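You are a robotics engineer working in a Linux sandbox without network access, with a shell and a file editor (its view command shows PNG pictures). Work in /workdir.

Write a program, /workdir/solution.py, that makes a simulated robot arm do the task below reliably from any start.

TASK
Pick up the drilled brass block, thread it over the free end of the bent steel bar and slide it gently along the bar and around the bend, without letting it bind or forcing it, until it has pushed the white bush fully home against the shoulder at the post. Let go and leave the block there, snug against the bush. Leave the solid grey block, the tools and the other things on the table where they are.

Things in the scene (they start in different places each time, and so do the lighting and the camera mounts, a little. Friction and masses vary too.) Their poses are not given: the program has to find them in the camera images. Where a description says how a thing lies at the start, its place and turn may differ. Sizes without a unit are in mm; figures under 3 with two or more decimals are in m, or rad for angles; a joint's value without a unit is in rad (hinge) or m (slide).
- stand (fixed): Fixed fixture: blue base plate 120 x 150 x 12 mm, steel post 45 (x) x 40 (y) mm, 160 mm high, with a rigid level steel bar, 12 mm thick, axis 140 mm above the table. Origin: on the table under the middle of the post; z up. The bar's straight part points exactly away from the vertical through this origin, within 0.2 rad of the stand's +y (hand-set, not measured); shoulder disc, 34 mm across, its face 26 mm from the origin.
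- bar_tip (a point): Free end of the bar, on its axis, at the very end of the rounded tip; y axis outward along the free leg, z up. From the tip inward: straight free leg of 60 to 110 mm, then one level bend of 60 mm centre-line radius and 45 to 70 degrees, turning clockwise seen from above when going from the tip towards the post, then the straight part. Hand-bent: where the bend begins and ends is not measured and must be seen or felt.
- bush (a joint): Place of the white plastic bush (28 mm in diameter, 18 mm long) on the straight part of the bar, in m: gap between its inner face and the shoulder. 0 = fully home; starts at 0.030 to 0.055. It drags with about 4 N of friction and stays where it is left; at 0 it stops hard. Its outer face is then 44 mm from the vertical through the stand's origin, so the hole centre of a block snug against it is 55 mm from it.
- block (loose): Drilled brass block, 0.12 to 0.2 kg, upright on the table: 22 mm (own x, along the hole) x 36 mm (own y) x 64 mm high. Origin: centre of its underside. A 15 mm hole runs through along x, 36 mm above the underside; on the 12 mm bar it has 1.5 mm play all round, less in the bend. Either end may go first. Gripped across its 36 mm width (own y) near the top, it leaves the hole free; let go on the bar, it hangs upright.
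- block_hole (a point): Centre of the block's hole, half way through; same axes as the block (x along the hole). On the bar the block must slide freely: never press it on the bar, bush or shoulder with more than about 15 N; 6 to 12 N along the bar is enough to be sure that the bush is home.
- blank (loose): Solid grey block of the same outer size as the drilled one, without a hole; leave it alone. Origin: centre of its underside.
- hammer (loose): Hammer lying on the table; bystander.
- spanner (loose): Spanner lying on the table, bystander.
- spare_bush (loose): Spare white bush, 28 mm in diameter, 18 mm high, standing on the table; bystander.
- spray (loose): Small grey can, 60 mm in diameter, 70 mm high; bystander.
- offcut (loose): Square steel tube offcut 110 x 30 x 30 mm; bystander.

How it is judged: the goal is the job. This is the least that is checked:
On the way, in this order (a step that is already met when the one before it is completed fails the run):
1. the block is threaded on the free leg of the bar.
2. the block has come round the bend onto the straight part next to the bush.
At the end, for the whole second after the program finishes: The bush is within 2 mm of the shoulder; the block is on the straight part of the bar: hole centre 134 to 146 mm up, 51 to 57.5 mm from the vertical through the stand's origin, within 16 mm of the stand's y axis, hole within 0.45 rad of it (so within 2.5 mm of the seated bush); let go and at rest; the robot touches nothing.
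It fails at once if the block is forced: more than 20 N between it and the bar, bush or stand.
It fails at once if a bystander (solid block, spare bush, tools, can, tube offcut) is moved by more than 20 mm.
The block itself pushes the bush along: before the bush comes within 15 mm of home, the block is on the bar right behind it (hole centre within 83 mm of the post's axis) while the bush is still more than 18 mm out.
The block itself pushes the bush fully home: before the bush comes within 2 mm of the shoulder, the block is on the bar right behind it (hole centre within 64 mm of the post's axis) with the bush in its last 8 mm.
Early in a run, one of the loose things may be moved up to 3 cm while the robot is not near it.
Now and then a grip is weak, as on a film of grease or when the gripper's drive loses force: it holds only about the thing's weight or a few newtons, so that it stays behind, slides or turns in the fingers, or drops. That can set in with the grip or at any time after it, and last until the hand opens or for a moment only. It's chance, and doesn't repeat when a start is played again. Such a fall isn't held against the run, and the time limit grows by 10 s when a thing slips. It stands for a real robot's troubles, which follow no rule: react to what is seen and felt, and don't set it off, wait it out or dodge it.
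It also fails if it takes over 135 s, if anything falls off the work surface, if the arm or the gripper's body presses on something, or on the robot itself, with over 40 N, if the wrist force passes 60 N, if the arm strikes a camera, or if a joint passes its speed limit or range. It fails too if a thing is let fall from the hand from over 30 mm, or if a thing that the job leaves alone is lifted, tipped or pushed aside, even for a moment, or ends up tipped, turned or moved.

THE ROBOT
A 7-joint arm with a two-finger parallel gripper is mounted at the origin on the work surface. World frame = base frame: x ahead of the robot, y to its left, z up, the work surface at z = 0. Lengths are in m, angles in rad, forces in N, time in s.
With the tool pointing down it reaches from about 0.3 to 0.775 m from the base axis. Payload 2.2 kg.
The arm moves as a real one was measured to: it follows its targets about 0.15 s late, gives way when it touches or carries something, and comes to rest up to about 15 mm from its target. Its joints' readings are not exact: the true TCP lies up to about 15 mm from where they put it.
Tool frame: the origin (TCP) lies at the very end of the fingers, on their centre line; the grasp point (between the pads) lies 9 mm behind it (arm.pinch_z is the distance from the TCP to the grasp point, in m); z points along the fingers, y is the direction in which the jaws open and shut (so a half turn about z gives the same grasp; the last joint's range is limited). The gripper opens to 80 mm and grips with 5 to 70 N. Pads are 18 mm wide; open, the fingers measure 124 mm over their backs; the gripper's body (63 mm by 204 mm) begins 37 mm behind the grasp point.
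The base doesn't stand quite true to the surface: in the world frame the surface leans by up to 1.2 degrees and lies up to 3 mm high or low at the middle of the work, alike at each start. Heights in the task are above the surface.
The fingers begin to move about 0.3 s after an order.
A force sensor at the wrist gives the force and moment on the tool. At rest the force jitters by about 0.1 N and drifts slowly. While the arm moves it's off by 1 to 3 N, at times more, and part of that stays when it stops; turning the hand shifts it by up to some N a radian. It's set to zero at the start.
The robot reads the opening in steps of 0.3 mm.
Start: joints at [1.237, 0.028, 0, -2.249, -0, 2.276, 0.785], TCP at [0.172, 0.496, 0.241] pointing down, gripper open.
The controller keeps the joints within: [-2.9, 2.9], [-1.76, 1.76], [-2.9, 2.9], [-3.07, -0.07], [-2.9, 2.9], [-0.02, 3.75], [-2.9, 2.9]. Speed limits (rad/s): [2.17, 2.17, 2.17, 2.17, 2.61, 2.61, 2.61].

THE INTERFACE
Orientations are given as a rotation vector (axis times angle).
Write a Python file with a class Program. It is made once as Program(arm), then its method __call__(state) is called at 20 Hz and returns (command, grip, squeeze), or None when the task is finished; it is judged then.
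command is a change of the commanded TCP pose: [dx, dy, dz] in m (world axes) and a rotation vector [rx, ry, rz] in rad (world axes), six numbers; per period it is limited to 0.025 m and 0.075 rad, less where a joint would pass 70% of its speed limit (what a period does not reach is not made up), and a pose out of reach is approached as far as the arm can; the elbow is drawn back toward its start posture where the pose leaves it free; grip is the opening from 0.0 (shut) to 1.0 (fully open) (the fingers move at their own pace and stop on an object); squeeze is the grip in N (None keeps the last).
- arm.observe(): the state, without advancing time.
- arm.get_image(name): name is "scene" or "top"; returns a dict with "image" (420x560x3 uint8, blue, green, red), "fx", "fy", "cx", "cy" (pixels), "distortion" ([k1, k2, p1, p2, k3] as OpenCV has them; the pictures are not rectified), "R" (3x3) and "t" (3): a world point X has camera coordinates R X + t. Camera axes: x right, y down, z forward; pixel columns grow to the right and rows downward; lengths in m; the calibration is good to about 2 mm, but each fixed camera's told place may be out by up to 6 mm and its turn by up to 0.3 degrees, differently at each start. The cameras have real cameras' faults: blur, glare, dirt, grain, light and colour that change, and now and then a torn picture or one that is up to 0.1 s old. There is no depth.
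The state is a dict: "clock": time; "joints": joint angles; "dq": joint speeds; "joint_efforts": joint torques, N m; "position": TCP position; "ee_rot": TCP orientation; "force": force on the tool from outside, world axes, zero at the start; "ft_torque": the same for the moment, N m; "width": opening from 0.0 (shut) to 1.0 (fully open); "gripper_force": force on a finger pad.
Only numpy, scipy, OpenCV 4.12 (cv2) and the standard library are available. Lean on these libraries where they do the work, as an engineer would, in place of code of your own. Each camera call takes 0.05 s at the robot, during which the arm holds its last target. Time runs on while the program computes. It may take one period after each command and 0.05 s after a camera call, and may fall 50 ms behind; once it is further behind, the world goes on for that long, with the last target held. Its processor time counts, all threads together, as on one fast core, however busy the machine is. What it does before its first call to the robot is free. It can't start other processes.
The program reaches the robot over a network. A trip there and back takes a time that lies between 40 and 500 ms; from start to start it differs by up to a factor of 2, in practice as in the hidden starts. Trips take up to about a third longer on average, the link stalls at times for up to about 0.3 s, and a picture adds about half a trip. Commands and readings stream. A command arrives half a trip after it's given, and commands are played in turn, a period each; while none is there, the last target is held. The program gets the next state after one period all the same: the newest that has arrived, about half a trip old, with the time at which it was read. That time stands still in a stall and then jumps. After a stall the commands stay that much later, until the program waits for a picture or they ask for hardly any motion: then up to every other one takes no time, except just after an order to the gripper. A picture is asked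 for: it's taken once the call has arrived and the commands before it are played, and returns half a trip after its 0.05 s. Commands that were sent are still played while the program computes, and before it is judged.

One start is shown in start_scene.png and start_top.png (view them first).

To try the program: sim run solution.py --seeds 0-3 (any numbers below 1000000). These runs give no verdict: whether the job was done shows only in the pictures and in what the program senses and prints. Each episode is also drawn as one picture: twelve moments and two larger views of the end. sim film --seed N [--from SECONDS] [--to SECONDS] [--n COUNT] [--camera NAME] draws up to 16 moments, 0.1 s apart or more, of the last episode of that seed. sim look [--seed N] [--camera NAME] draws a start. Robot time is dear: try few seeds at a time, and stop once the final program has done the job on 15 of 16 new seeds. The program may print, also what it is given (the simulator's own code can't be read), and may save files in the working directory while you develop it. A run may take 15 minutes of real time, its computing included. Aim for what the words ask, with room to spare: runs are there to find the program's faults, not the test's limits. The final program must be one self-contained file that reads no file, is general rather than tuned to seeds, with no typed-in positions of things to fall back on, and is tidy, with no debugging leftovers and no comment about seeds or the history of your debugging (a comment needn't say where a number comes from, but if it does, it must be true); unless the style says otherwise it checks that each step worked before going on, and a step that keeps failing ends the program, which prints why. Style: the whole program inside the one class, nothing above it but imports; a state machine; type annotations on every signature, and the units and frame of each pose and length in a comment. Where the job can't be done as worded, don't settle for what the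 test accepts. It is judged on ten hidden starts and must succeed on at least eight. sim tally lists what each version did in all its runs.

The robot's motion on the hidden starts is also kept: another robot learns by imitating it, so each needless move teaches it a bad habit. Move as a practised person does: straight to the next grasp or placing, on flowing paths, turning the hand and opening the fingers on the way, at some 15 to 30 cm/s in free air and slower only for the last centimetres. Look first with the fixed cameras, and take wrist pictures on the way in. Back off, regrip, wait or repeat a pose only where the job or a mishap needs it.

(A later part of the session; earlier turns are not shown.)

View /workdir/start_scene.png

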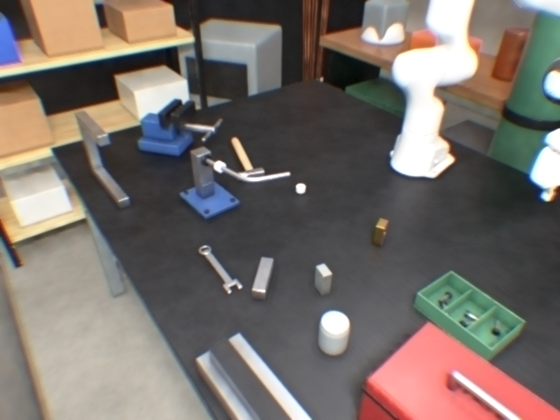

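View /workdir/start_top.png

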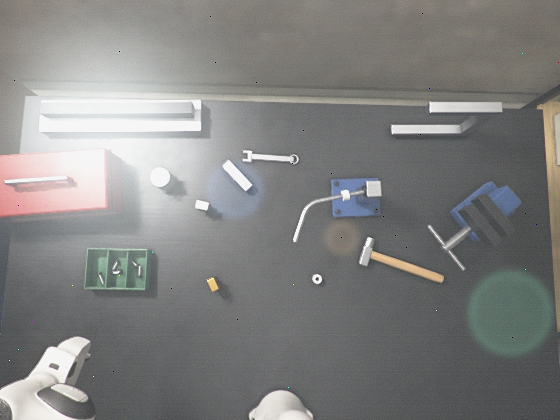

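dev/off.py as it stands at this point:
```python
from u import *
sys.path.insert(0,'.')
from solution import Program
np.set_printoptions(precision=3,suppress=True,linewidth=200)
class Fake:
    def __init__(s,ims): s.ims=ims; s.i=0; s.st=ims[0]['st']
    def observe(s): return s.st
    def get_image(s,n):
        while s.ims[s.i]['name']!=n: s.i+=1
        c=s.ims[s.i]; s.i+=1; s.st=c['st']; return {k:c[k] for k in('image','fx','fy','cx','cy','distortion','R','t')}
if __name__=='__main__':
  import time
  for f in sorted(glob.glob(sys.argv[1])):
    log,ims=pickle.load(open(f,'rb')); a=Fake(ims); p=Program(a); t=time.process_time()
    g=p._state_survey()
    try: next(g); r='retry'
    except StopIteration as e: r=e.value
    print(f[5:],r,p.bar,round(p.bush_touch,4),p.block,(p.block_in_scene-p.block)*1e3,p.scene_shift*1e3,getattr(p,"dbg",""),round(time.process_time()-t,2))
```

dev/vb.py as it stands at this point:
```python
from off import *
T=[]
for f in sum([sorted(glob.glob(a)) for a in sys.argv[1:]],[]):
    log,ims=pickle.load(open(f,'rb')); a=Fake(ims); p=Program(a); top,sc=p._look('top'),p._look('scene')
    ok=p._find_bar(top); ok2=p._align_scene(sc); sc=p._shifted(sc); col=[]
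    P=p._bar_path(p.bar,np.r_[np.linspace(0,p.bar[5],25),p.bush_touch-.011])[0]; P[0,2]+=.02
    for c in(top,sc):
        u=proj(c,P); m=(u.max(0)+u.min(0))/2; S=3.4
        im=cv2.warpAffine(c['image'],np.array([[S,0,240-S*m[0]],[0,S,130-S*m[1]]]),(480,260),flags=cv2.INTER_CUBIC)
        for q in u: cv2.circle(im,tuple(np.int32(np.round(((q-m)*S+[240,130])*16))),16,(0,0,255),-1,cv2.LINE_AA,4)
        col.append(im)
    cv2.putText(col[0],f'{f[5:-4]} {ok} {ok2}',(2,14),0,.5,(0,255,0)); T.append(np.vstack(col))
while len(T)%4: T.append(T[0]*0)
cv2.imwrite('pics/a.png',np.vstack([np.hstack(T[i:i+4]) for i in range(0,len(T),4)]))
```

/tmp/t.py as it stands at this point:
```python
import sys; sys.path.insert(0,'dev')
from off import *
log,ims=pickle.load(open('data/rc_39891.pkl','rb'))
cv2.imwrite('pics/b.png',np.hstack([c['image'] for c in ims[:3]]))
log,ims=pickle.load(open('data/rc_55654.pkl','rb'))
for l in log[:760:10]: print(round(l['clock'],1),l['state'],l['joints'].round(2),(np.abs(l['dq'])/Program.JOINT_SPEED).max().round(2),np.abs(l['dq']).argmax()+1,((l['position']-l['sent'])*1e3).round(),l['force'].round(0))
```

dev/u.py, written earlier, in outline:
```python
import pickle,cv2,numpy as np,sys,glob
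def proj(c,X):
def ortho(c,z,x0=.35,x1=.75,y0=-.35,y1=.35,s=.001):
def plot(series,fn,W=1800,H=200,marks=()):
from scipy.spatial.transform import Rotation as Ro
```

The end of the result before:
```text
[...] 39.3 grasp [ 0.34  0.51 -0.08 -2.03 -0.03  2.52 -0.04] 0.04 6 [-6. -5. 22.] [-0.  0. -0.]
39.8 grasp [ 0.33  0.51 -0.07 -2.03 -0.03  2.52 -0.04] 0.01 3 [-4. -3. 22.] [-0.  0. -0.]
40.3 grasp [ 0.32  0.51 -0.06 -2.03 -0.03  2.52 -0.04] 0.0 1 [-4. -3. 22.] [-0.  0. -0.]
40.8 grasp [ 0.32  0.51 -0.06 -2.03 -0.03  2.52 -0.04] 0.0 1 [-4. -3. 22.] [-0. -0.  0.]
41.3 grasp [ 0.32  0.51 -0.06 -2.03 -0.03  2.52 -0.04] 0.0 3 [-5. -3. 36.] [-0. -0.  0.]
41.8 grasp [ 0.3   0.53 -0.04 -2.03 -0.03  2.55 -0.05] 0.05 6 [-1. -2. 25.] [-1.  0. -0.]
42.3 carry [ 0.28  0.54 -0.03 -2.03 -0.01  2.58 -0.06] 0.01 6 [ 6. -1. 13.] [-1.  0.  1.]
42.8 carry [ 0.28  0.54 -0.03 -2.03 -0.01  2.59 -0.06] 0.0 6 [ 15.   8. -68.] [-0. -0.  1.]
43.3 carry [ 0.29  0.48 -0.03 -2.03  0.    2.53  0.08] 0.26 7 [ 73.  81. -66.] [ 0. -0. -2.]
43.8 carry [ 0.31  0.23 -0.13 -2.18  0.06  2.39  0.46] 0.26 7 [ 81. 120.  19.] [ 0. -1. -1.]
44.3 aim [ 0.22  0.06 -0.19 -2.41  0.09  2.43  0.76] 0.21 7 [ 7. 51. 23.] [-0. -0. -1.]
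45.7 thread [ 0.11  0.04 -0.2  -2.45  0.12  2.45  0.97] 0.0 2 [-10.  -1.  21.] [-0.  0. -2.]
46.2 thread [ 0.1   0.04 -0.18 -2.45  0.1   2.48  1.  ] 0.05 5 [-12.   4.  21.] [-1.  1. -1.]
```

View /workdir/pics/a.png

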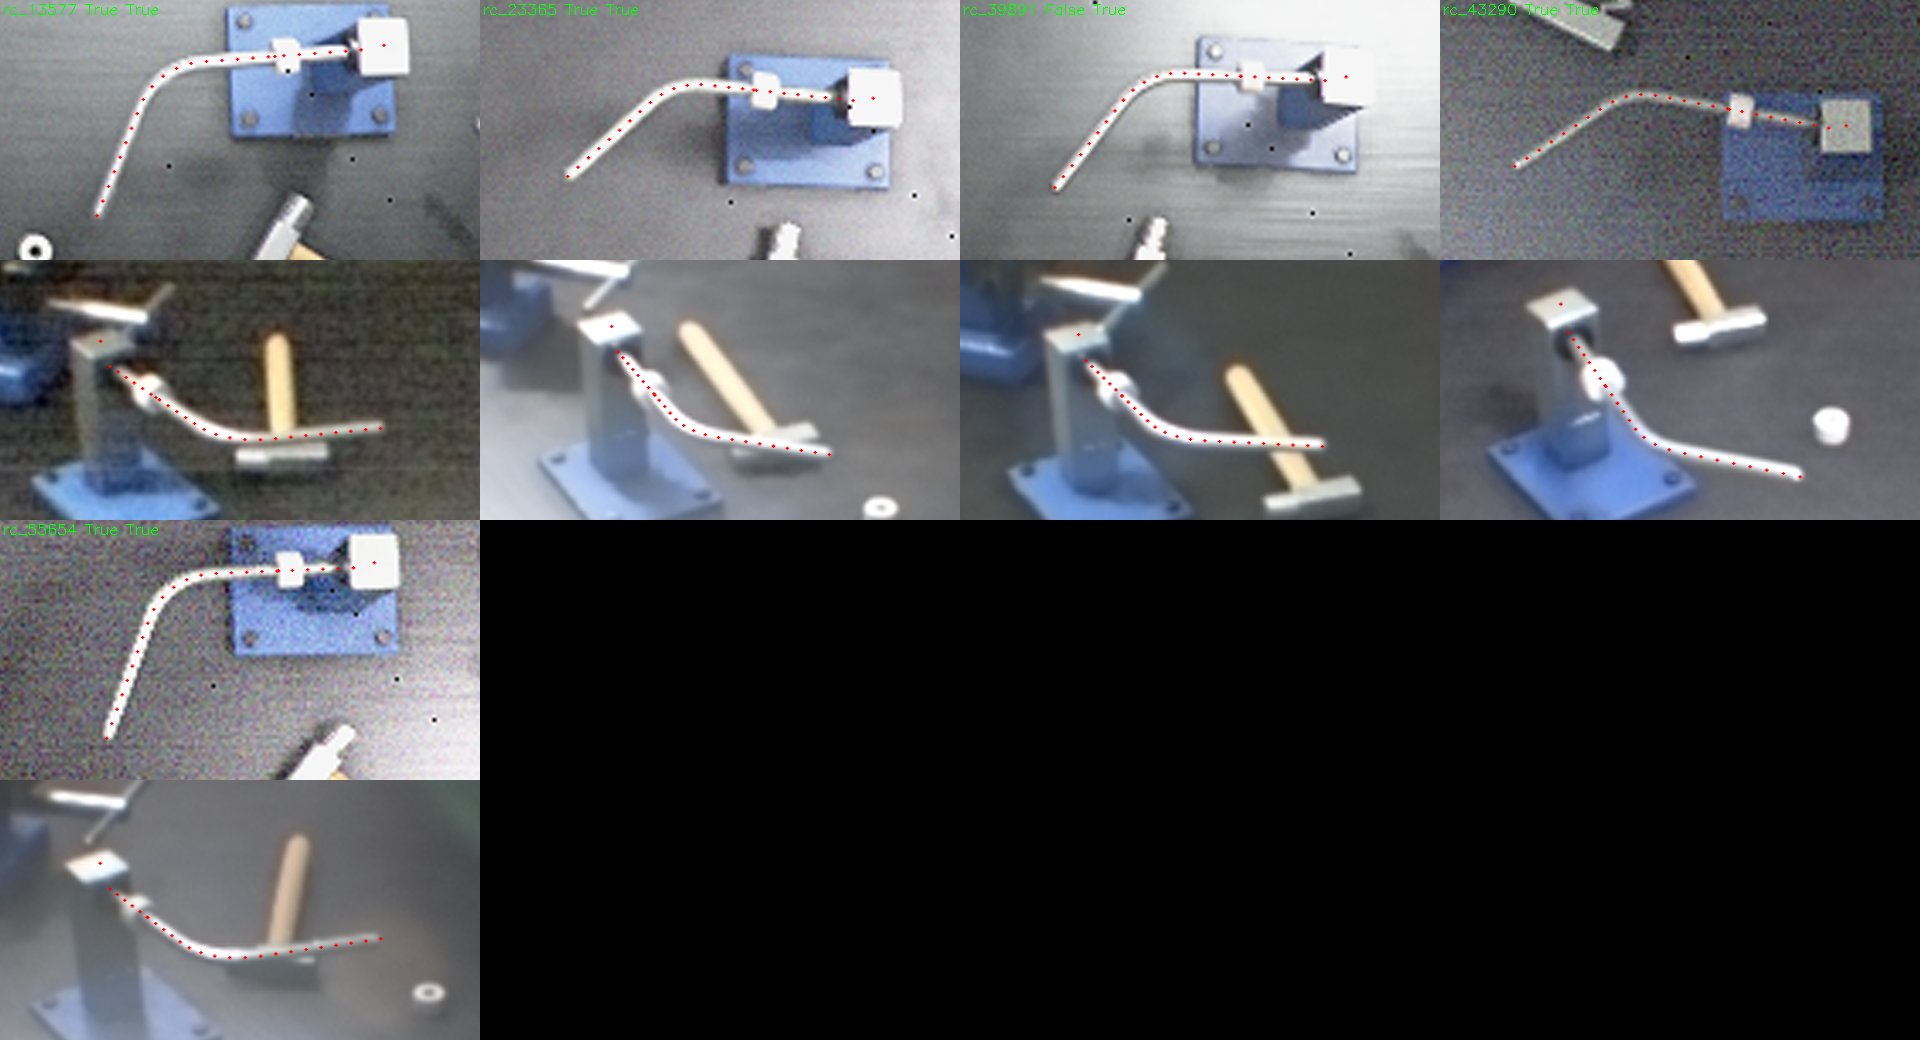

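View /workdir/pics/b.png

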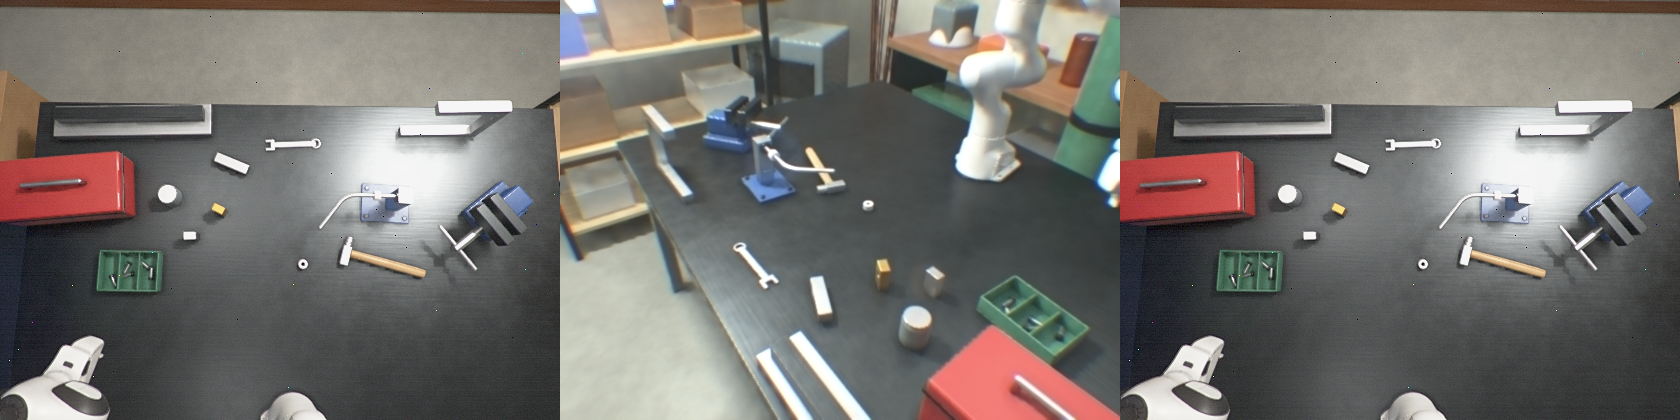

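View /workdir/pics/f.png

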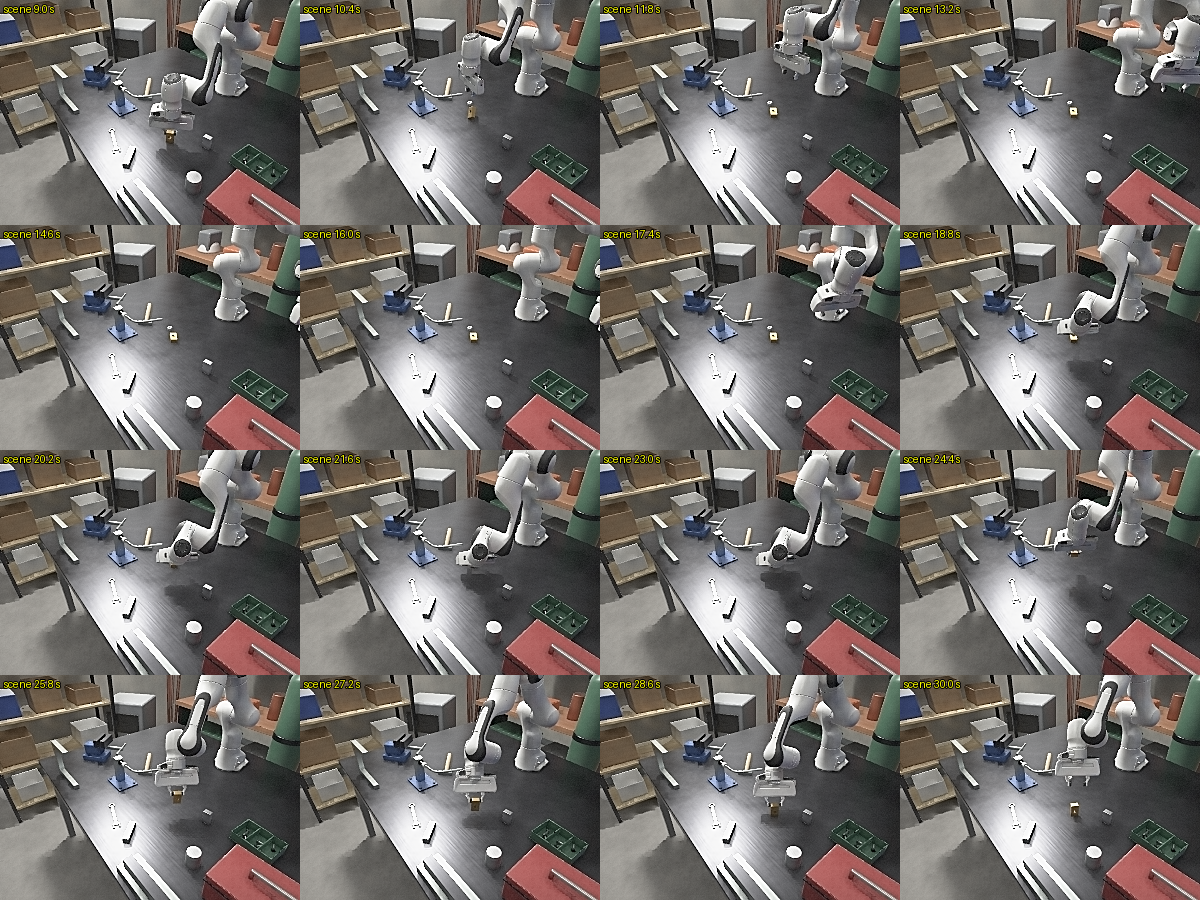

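```bash
cd /workdir; cat > dev/probe2.py <<'E'
import pickle
class Program:
    def __init__(s, arm): s.arm=arm
    def __call__(s, st):
        ims=[dict(s.arm.get_image(c),name=c,st=s.arm.observe()) for c in('top','scene')]
        k='%05d'%(abs(ims[0]['t'][0])*1e6); pickle.dump(([],ims),open(f'data/s_{k}.pkl','wb')); print(k)
E
sim run dev/probe2.py --seeds 100-147 | grep -A3 'ran (' | grep -v 'peaks\|printed\|^--' | paste - - | awk '{print $2,$NF}' | tr '\n' ' ' ; echo; OMP_NUM_THREADS=1 python3 dev/off.py 'data/s_*' | cut -c1-170
```

```text
100: 23047 101: 42529 102: 35222 103: 41953 104: 19951 105: 47765 106: 55230 107: 15092 108: 23405 109: 03176 110: 51501 111: 31303 112: 29148 113: 57588 114: 22670 115: 45983 116: 51925 117: 52318 118: 74132 119: 59658 120: 27199 121: 30373 122: 54938 123: 29408 124: 54899 125: 56009 126: 36391 127: 21448 128: 26329 129: 69403 130: 15365 131: 39814 132: 54437 133: 63262 134: 22994 135: 28953 136: 38753 137: 59774 138: 26520 139: 10871 140: 17061 141: 51551 142: 49357 143: 66077 144: 28887 145: 43058 146: 23070 147: 49626 
s_03176.pkl hover [ 0.599 -0.271  1.597  0.135  1.015  0.262] 0.0982 [0.567 0.146 2.011] [ 4.866  7.196 50.692] [7.439 7.993 0.   ] [-0.5  0.5] 0.32
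s_10871.pkl hover [ 0.603 -0.262  1.693  0.131  0.908  0.281] 0.1058 [0.597 0.326 1.728] [0. 0. 0.] [-5.637 -5.457  0.   ] [ 1.25 -0.25] 0.3
s_15092.pkl hover [ 0.664 -0.232  1.59   0.132  1.235  0.286] 0.0881 [0.598 0.184 0.202] [-1.068  5.346 29.043] [-2.862  7.112  0.   ] [-0.75 -0.25] 0.33
s_15365.pkl hover [ 0.622 -0.154  1.67   0.144  0.993  0.262] 0.1017 [0.629 0.276 1.049] [  5.958   0.746 -78.457] [ 4.931 -3.363  0.   ] [-0.5  1.5] 0.34
s_17061.pkl hover [ 0.653 -0.269  1.587  0.147  0.888  0.28 ] 0.0881 [0.526 0.243 2.213] [ 3.828  3.422 -4.228] [-5.981  5.121  0.   ] [1.75 0.  ] 0.33
s_19951.pkl hover [ 0.652 -0.244  1.478  0.15   0.976  0.301] 0.0997 [0.544 0.141 1.769] [  5.973   4.804 114.698] [-3.157  0.079  0.   ] [ 1.25 -0.25] 0.32
s_21448.pkl hover [ 0.664 -0.208  1.539  0.147  1.152  0.322] 0.0909 [ 0.568  0.324 -0.367] [ -0.768   2.65  -20.757] [ 1.009 -5.197  0.   ] [ 0.25 -0.75] 0.31
s_22670.pkl hover [ 0.563 -0.204  1.646  0.152  1.007  0.29 ] 0.1076 [0.498 0.126 1.942] [-0.076  2.729 18.363] [3.838 5.179 0.   ] [ 0.75 -0.75] 0.31
s_22994.pkl hover [ 0.593 -0.268  1.524  0.154  1.066  0.309] 0.0897 [ 0.654  0.188 -0.52 ] [  2.605   5.923 -40.962] [5.119 2.345 0.   ] [ 0.5 -1.5] 0.31
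s_23047.pkl hover [ 0.641 -0.212  1.712  0.148  1.188  0.317] 0.103 [0.467 0.264 2.872] [-0.21   6.025 75.445] [2.821 1.232 0.   ] [1.25 2.  ] 0.32
s_23070.pkl hover [ 0.629 -0.167  1.718  0.135  1.111  0.265] 0.0879 [0.335 0.304 1.548] [-1.565 -1.074 -8.235] [-0.638  2.736  0.   ] [0.   0.75] 0.29
s_23405.pkl hover [ 0.579 -0.196  1.446  0.132  1.193  0.283] 0.0952 [0.388 0.241 0.669] [  1.452   5.646 -91.637] [ 7.101 -4.301  0.   ] [1.5  1.75] 0.31
s_26329.pkl hover [ 0.585 -0.103  1.403  0.148  1.15   0.321] 0.0977 [0.394 0.237 1.168] [ 2.35   1.712 85.512] [6.319 4.656 0.   ] [0.5  0.25] 0.3
s_26520.pkl hover [ 0.643 -0.123  1.769  0.149  0.859  0.29 ] 0.0866 [0.494 0.36  2.353] [   3.696    4.096 -177.088] [5.941 0.054 0.   ] [0.25 1.5 ] 0.34
s_27199.pkl hover [ 0.646 -0.275  1.625  0.146  0.943  0.287] 0.1076 [0.558 0.18  0.906] [0. 0. 0.] [ 1.074 -1.129  0.   ] [-0.75 -0.75] 0.35
s_28887.pkl hover [ 0.622 -0.168  1.447  0.134  1.143  0.304] 0.0976 [0.41  0.158 0.677] [   0.871    6.565 -156.381] [-6.044 11.618  0.   ] [0.5 0. ] 0.28
s_28953.pkl hover [ 0.706 -0.115  1.523  0.137  1.006  0.301] 0.1062 [0.503 0.202 0.043] [-1.448  3.123 19.653] [-0.455  6.878  0.   ] [2.   0.25] 0.28
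s_29148.pkl hover [ 0.649 -0.208  1.354  0.148  0.9    0.298] 0.0931 [0.584 0.336 0.882] [  2.519   1.724 -18.663] [-7.445 -4.284  0.   ] [-0.25  0.75] 0.28
s_29408.pkl hover [ 0.577 -0.214  1.411  0.157  0.915  0.313] 0.1063 [0.584 0.258 0.418] [  4.985   3.529 -10.482] [ 2.584 -4.618  0.   ] [ 1.25 -1.  ] 0.31
s_30373.pkl hover [ 0.665 -0.15   1.622  0.155  0.966  0.29 ] 0.0898 [0.565 0.274 2.559] [   0.458    5.668 -122.809] [3.816 7.933 0.   ] [1.   0.75] 0.33
s_31303.pkl hover [ 0.579 -0.168  1.696  0.132  1.208  0.302] 0.0906 [0.598 0.242 1.314] [  3.711   7.551 336.492] [7.037 2.581 0.   ] [0.5 0.5] 0.32
s_35222.pkl hover [ 0.582 -0.308  1.619  0.141  1.036  0.278] 0.108 [0.55  0.305 1.626] [ 1.404 -1.023 45.224] [ 3.404 -1.844  0.   ] [ 1.75 -1.  ] 0.29
s_36391.pkl hover [ 0.615 -0.265  1.468  0.132  1.213  0.304] 0.0977 [0.651 0.169 1.251] [3.946 3.596 2.273] [6.984 3.845 0.   ] [ 1.5  -0.25] 0.34
s_38753.pkl hover [ 0.583 -0.267  1.701  0.146  0.881  0.303] 0.0897 [0.565 0.213 2.232] [ 3.192  2.48  -0.839] [-2.527 -4.332  0.   ] [ 0.75 -1.  ] 0.32
s_39814.pkl hover [ 0.584 -0.194  1.369  0.159  1.036  0.324] 0.1012 [0.64  0.233 1.789] [ 2.88   5.447 73.743] [-4.514 10.527  0.   ] [ 0.   -0.25] 0.33
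s_41953.pkl hover [ 0.662 -0.101  1.749  0.132  1.071  0.271] 0.1022 [0.513 0.256 2.004] [-2.193  1.162 99.799] [-9.354 -5.418  0.   ] [ 0.75 -1.  ] 0.34
s_42529.pkl hover [ 0.621 -0.316  1.499  0.155  0.948  0.313] 0.108 [0.557 0.373 2.455] [0. 0. 0.] [-4.207  0.235  0.   ] [ 0.25 -0.5 ] 0.29
s_43058.pkl hover [ 0.684 -0.112  1.688  0.149  1.13   0.29 ] 0.0914 [0.535 0.225 0.48 ] [  0.702   4.302 -34.814] [-1.497  0.845  0.   ] [ 1.25 -0.5 ] 0.3
s_45983.pkl hover [ 0.662 -0.095  1.412  0.135  0.975  0.279] 0.0899 [0.446 0.316 1.204] [ 2.251  2.716 54.849] [-8.114 -3.109  0.   ] [-0.75  0.5 ] 0.28
s_47765.pkl retry [ 0.602 -0.15   1.532  0.137  1.021  0.298] 0.0997 [0. 0. 0.] [0. 0. 0.] [36.332 10.872  0.   ] [1.   0.25] 0.13
s_49357.pkl hover [ 0.648 -0.171  1.73   0.157  0.893  0.281] 0.0944 [0.526 0.34  1.658] [ 1.879  2.148 36.992] [-6.274 -3.361  0.   ] [1.25 1.25] 0.31
s_49626.pkl hover [ 0.669 -0.224  1.676  0.136  1.098  0.266] 0.094 [0.544 0.359 2.753] [  3.734   3.822 -41.518] [-3.935 -3.416  0.   ] [ 0.5 -1. ] 0.33
s_51501.pkl hover [ 0.626 -0.113  1.461  0.155  1.104  0.281] 0.0868 [0.55  0.249 0.709] [  3.947   3.77  -59.45 ] [-4.502  9.297  0.   ] [1.  0.5] 0.3
s_51551.pkl hover [ 0.603 -0.244  1.562  0.147  0.903  0.281] 0.0982 [0.529 0.276 2.672] [   0.42     4.873 -155.948] [-7.464 10.201  0.   ] [1.5 0.5] 0.28
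s_51925.pkl hover [ 0.688 -0.18   1.62   0.147  1.031  0.281] 0.0926 [0.463 0.233 2.035] [1.726 3.617 0.743] [-2.327 -0.154  0.   ] [ 1.75 -1.  ] 0.33
s_52318.pkl hover [ 0.578 -0.112  1.555  0.138  0.961  0.288] 0.0884 [0.585 0.283 0.773] [-1.758  2.589  2.501] [-3.801 -2.493  0.   ] [ 1.25 -0.25] 0.32
s_54437.pkl hover [ 0.665 -0.276  1.746  0.147  1.202  0.304] 0.1085 [0.677 0.243 0.692] [  2.061   3.516 -15.159] [3.906 0.526 0.   ] [ 0.5 -0.5] 0.31
s_54899.pkl hover [ 0.691 -0.224  1.649  0.156  1.056  0.286] 0.0953 [0.528 0.363 1.562] [ 3.225  4.847 96.795] [14.465 -0.257  0.   ] [ 0.  -1.5] 0.33
s_54938.pkl hover [ 0.61  -0.246  1.659  0.145  0.83   0.288] 0.1069 [0.519 0.231 0.267] [  0.803   1.843 239.497] [-1.216  8.759  0.   ] [ 2.75 -1.25] 0.36
s_55230.pkl hover [ 0.677 -0.123  1.7    0.138  1.086  0.287] 0.1039 [0.663 0.229 2.227] [ -0.286   2.666 -71.081] [-0.827 -0.642  0.   ] [ 2.75 -0.75] 0.32
s_56009.pkl hover [ 0.636 -0.108  1.384  0.155  1.158  0.322] 0.0932 [0.579 0.366 1.731] [  5.466   0.699 -27.827] [-1.338 -1.462  0.   ] [ 0.  -0.5] 0.32
s_57588.pkl hover [ 0.631 -0.16   1.566  0.161  0.869  0.294] 0.0864 [0.405 0.256 0.605] [  -0.732    5.194 -268.453] [ 3.134 -3.405  0.   ] [-0.25  0.25] 0.35
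s_59658.pkl hover [ 0.585 -0.185  1.641  0.131  0.787  0.263] 0.0981 [0.658 0.199 1.442] [ 2.993  4.754 86.149] [-5.145 -9.628  0.   ] [0.25 0.5 ] 0.33
s_59774.pkl hover [ 0.689 -0.138  1.576  0.144  0.94   0.285] 0.0858 [0.37  0.275 1.865] [  3.774   3.162 153.448] [-3.774 -2.77   0.   ] [1.25 0.25] 0.34
s_63262.pkl hover [ 0.587 -0.192  1.521  0.142  0.896  0.266] 0.0878 [0.541 0.294 0.435] [-0.354  1.073 36.639] [-2.625  4.11   0.   ] [1.  2.5] 0.33
  1.0 s, survey: the block has toppled or stands close to the bar
s_66077.pkl retrieve [ 0.698 -0.123  1.668  0.156  0.844  0.283] 0.0959 [0. 0. 0.] [0. 0. 0.] [-3.833  0.322  0.   ] [ 0.5  -0.25] 0.21
s_69403.pkl hover [ 0.574 -0.128  1.732  0.153  0.942  0.313] 0.1082 [0.574 0.39  0.098] [ 5.847  2.64  -0.198] [-6.578 -2.989  0.   ] [ 0.5  -0.25] 0.33
s_74132.pkl hover [ 0.581 -0.089  1.551  0.132  1.193  0.295] 0.0967 [0.556 0.291 0.022] [  1.603  -1.069 105.587] [ 0.443 -0.115  0.   ] [1.   0.75] 0.3
```

```bash
cd /workdir; python3 dev/vb.py 'data/s_[0-2]*' data/s_47765.pkl; cp pics/a.png pics/b.png; cat > /tmp/t.py <<'E'
import sys; sys.path.insert(0,'dev')
from off import *
R=[]
for k in ('47765','66077','10871','27199','42529','31303'):
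    log,ims=pickle.load(open(f'data/s_{k}.pkl','rb'))
    R.append(np.hstack([cv2.resize(c['image'][110:330,130:450],None,fx=1.5,fy=1.5) for c in ims]))
    p=Program(Fake(ims)); o=p._fit_block
    def w(*a,**k):
        r=o(*a,**k); print(r); return r
    p._fit_block=w
    try: next(p._state_survey())
    except StopIteration: pass
cv2.imwrite('pics/a.png',np.vstack([np.hstack(R[i:i+2]) for i in(0,2,4)]))
E
python3 /tmp/t.py
```

View /workdir/pics/a.png

View /workdir/pics/b.png

```text
(array([ 0.621,  0.163, -0.341]), 2, np.float64(0.026602321198008275))
  1.0 s, survey: the block has toppled or stands close to the bar
(array([0.597, 0.326, 1.728]), 2, np.float64(0.024651049207744045))
(array([0.593, 0.34 , 1.73 ]), 2, np.float64(0.10098103516725769))
(array([0.558, 0.18 , 0.906]), 2, np.float64(0.07816344624561822))
(array([0.56 , 0.192, 0.534]), 2, np.float64(0.340359486954535))
(array([0.557, 0.373, 2.455]), 2, np.float64(0.012168865231378253))
(array([0.559, 0.382, 2.108]), 2, np.float64(0.03406619311337362))
(array([0.598, 0.242, 1.314]), 2, np.float64(0.014759842068718065))
(array([0.601, 0.25 , 1.651]), 2, np.float64(0.14391718440986984))
```

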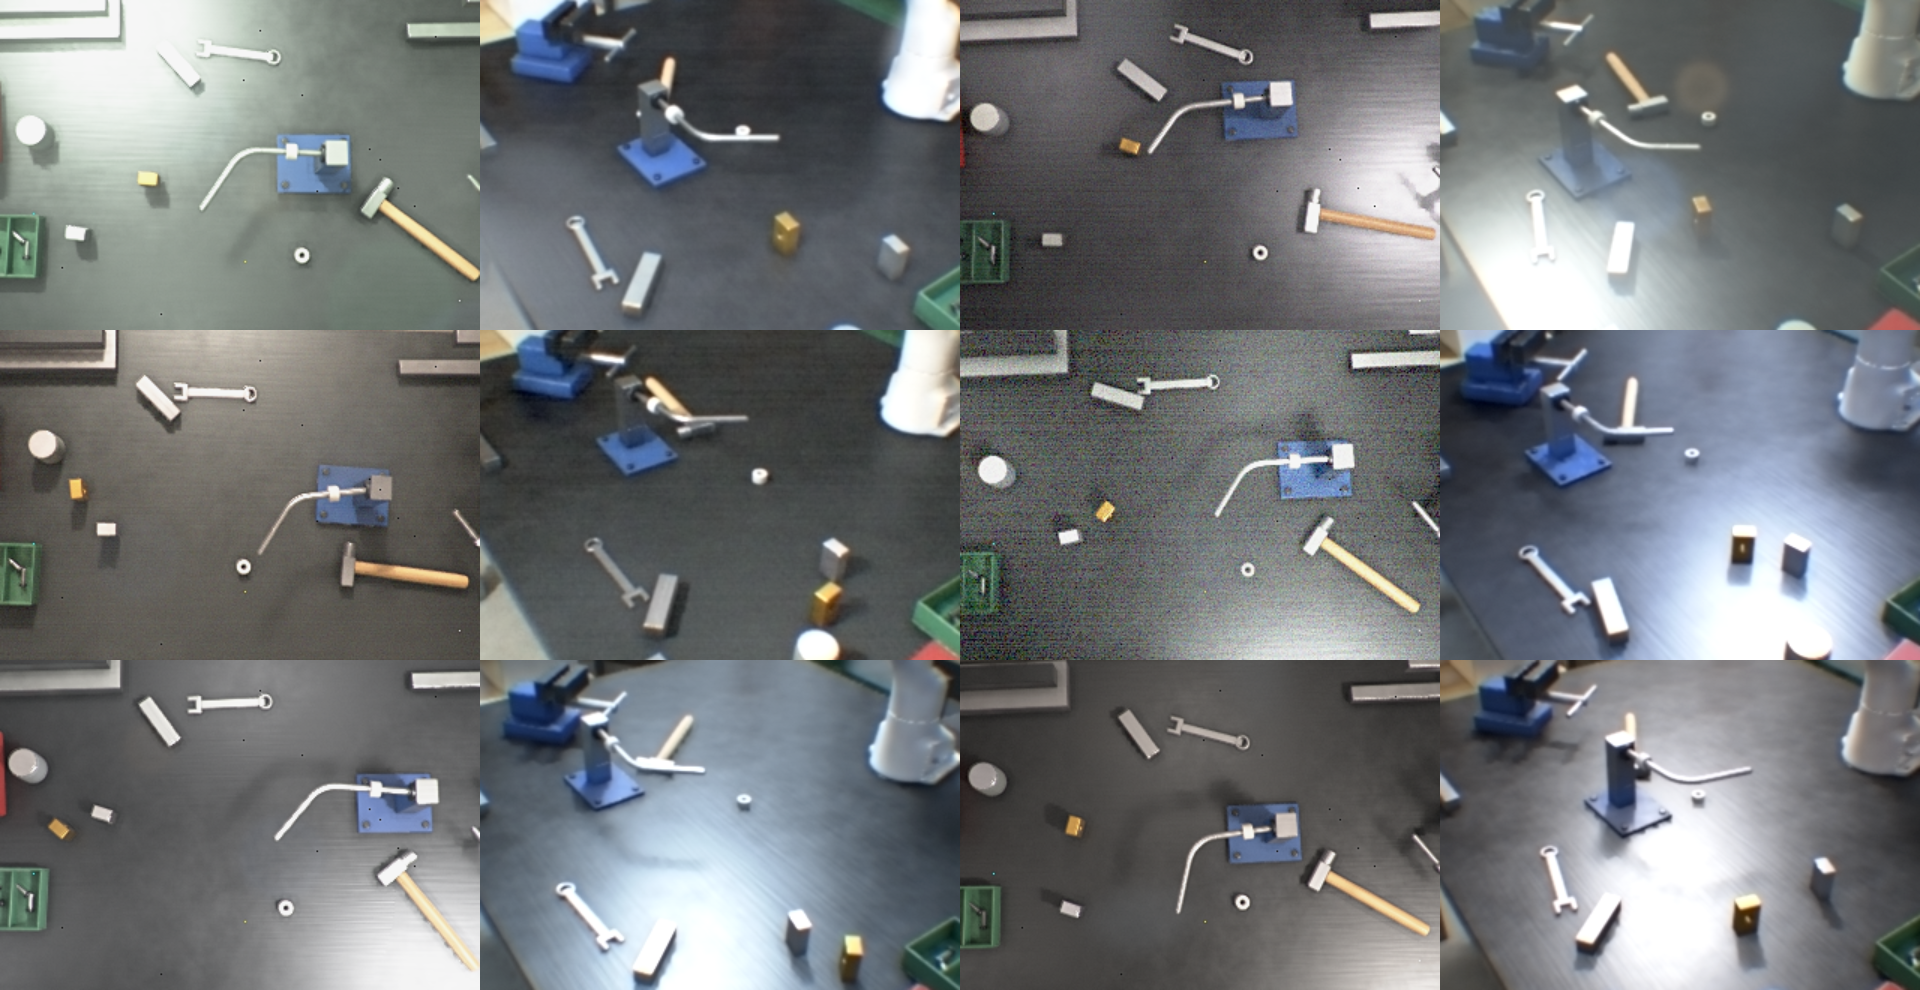

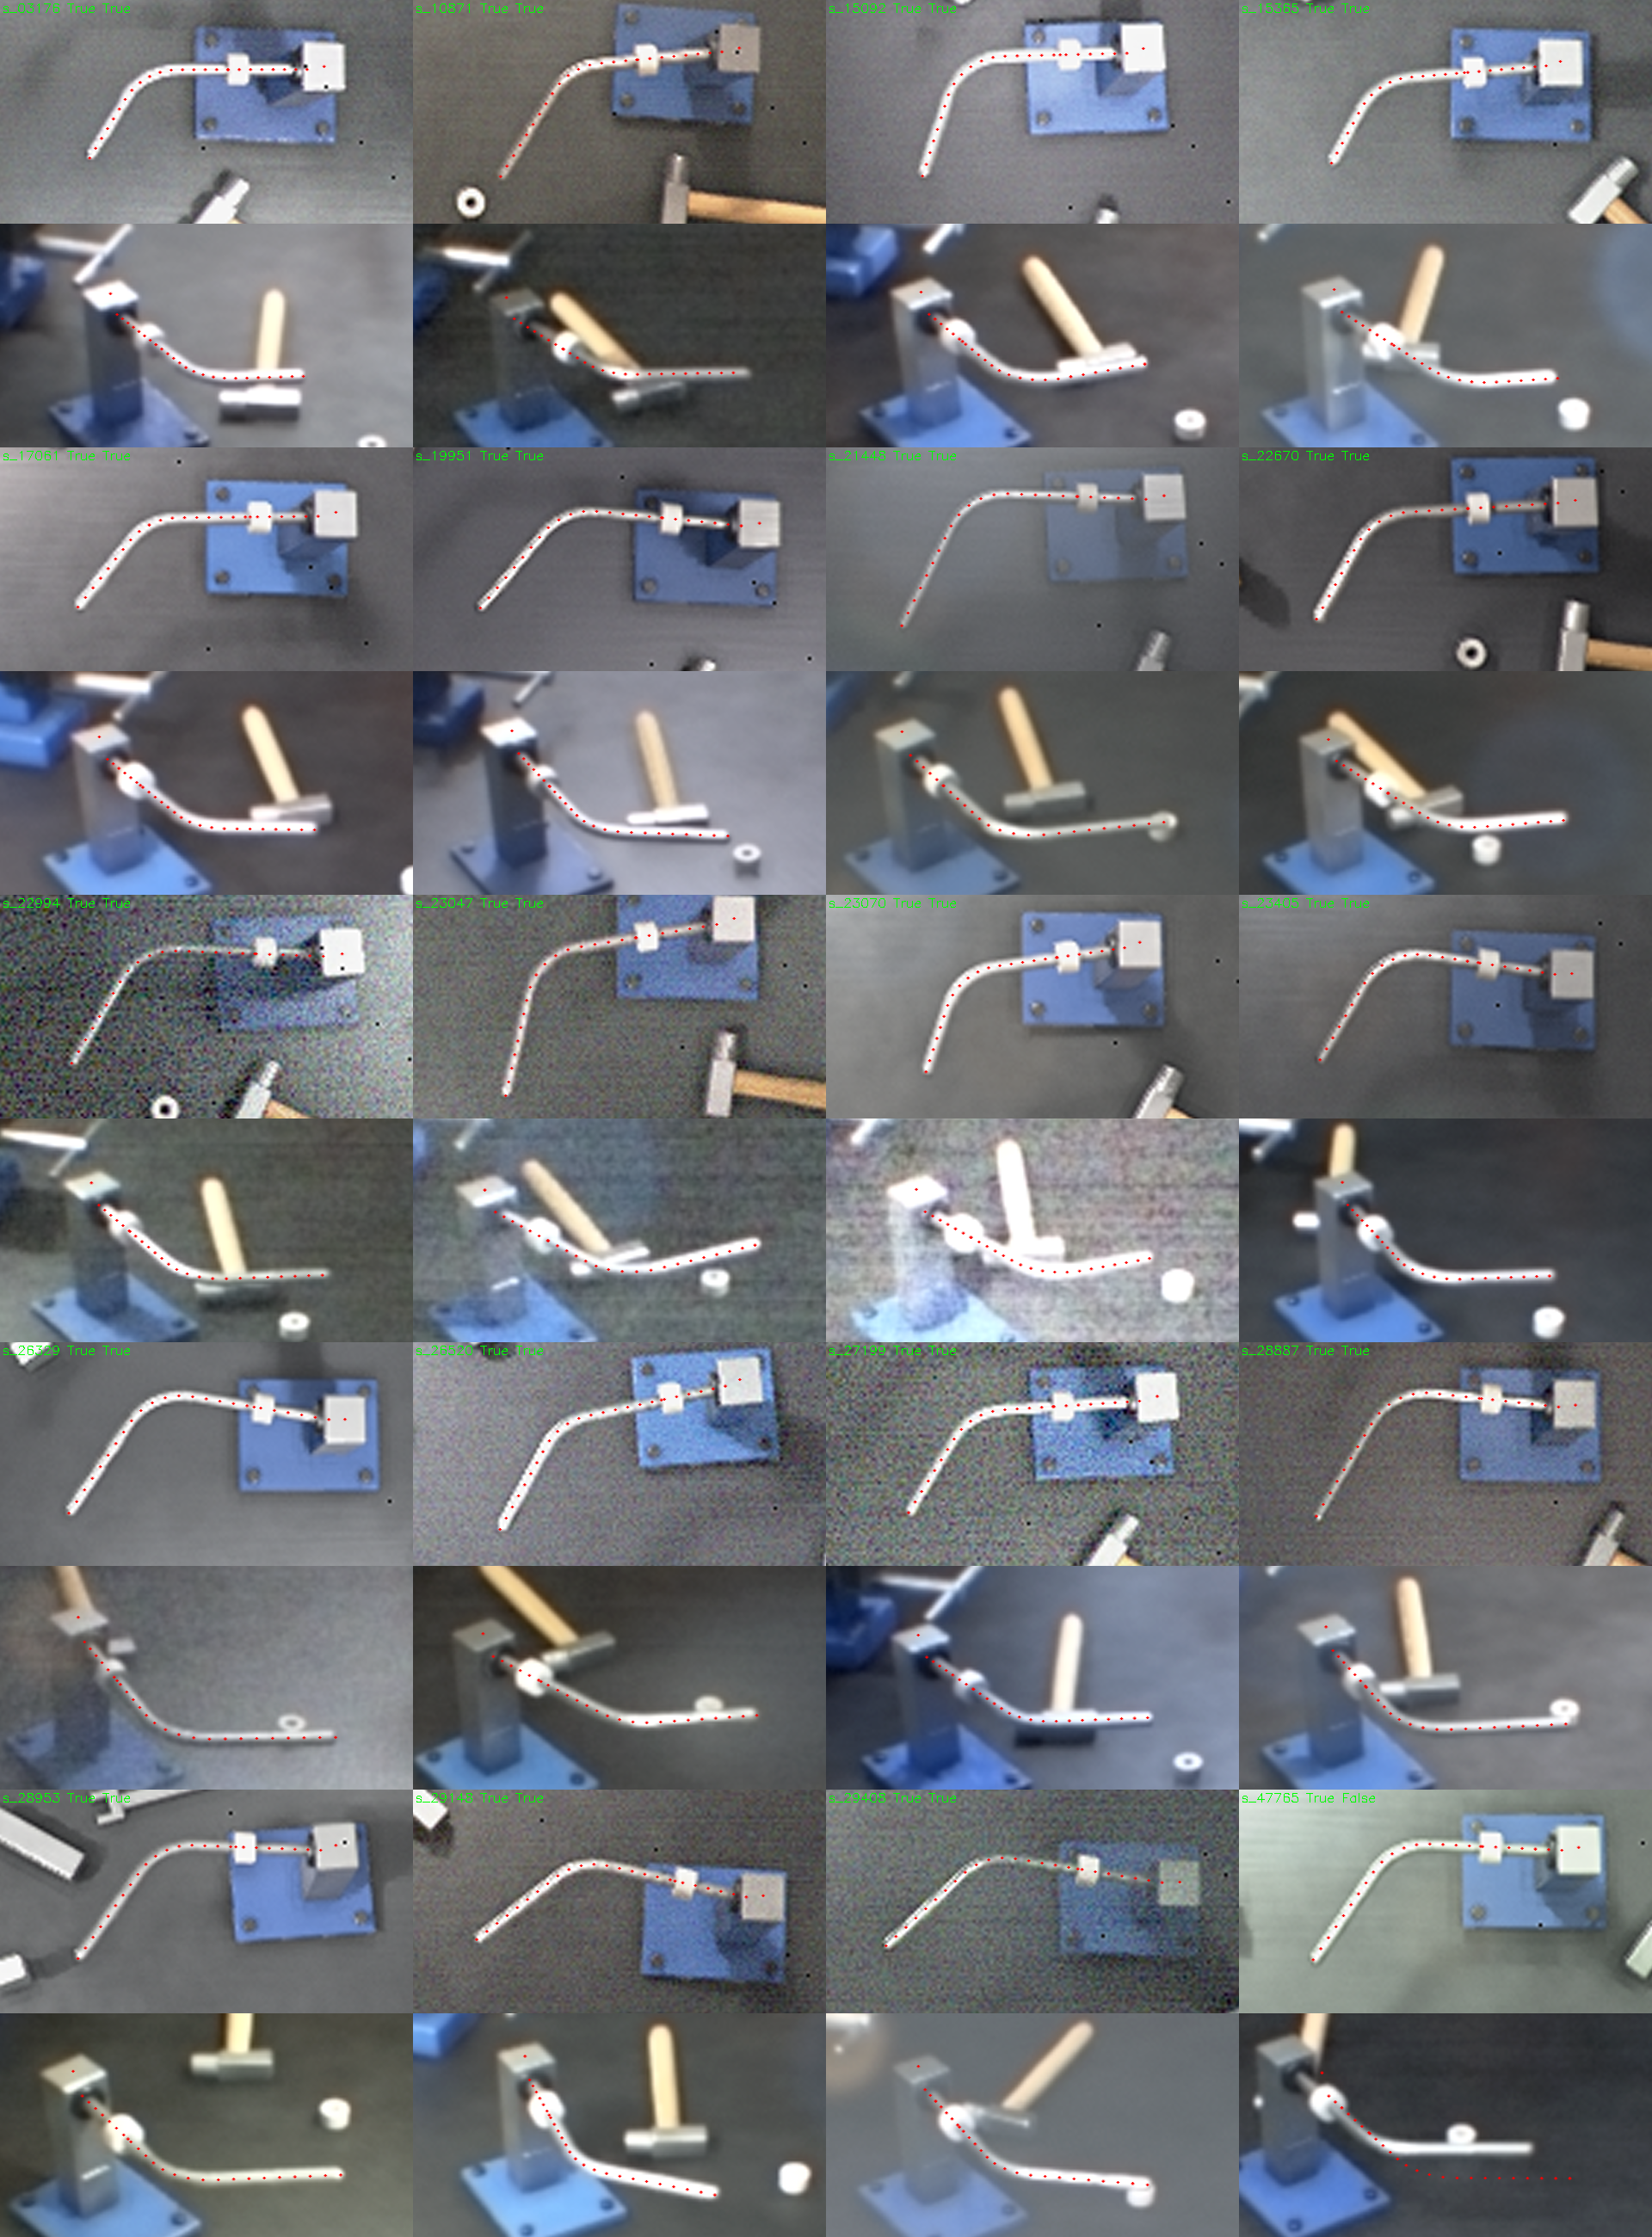

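```bash
cd /workdir; cat > /tmp/t.py <<'E'
import sys; sys.path.insert(0,'dev')
from u import *
n=0;bad=[]
for f in sorted(glob.glob('data/[er]*.pkl')):
    log,ims=pickle.load(open(f,'rb'))
    for name,cols in(('top',slice(400,560)),('scene',slice(0,150))):
        L=[c for c in ims if c['name']==name]
        if len(L)<3: continue
        G=[cv2.GaussianBlur(c['image'].mean(2),(0,0),1.2) for c in L]; G=[g-cv2.GaussianBlur(g,(0,0),5) for g in G]; ref=np.median(G,0)
        for i,g in enumerate(G):
            n+=1; sh=[]
            for r in range(0,420,20):
                a=ref[r:r+20,cols][:,20:-20].astype('f4'); b=g[r:r+20,cols].astype('f4')
                m=cv2.matchTemplate(b,a,cv2.TM_CCOEFF_NORMED)[0]
                sh.append(int(m.argmax()-20) if m.max()>.8 and a.std()>3 and m.max()-m[20]>.05 else 0)
            if np.any(np.abs(sh)>0): print(f,name,i,sh); bad.append(L[i]['image'])
print(n)
if bad: cv2.imwrite('pics/a.png',np.hstack(bad[:3]))
E
python3 /tmp/t.py
```

```text
344
```

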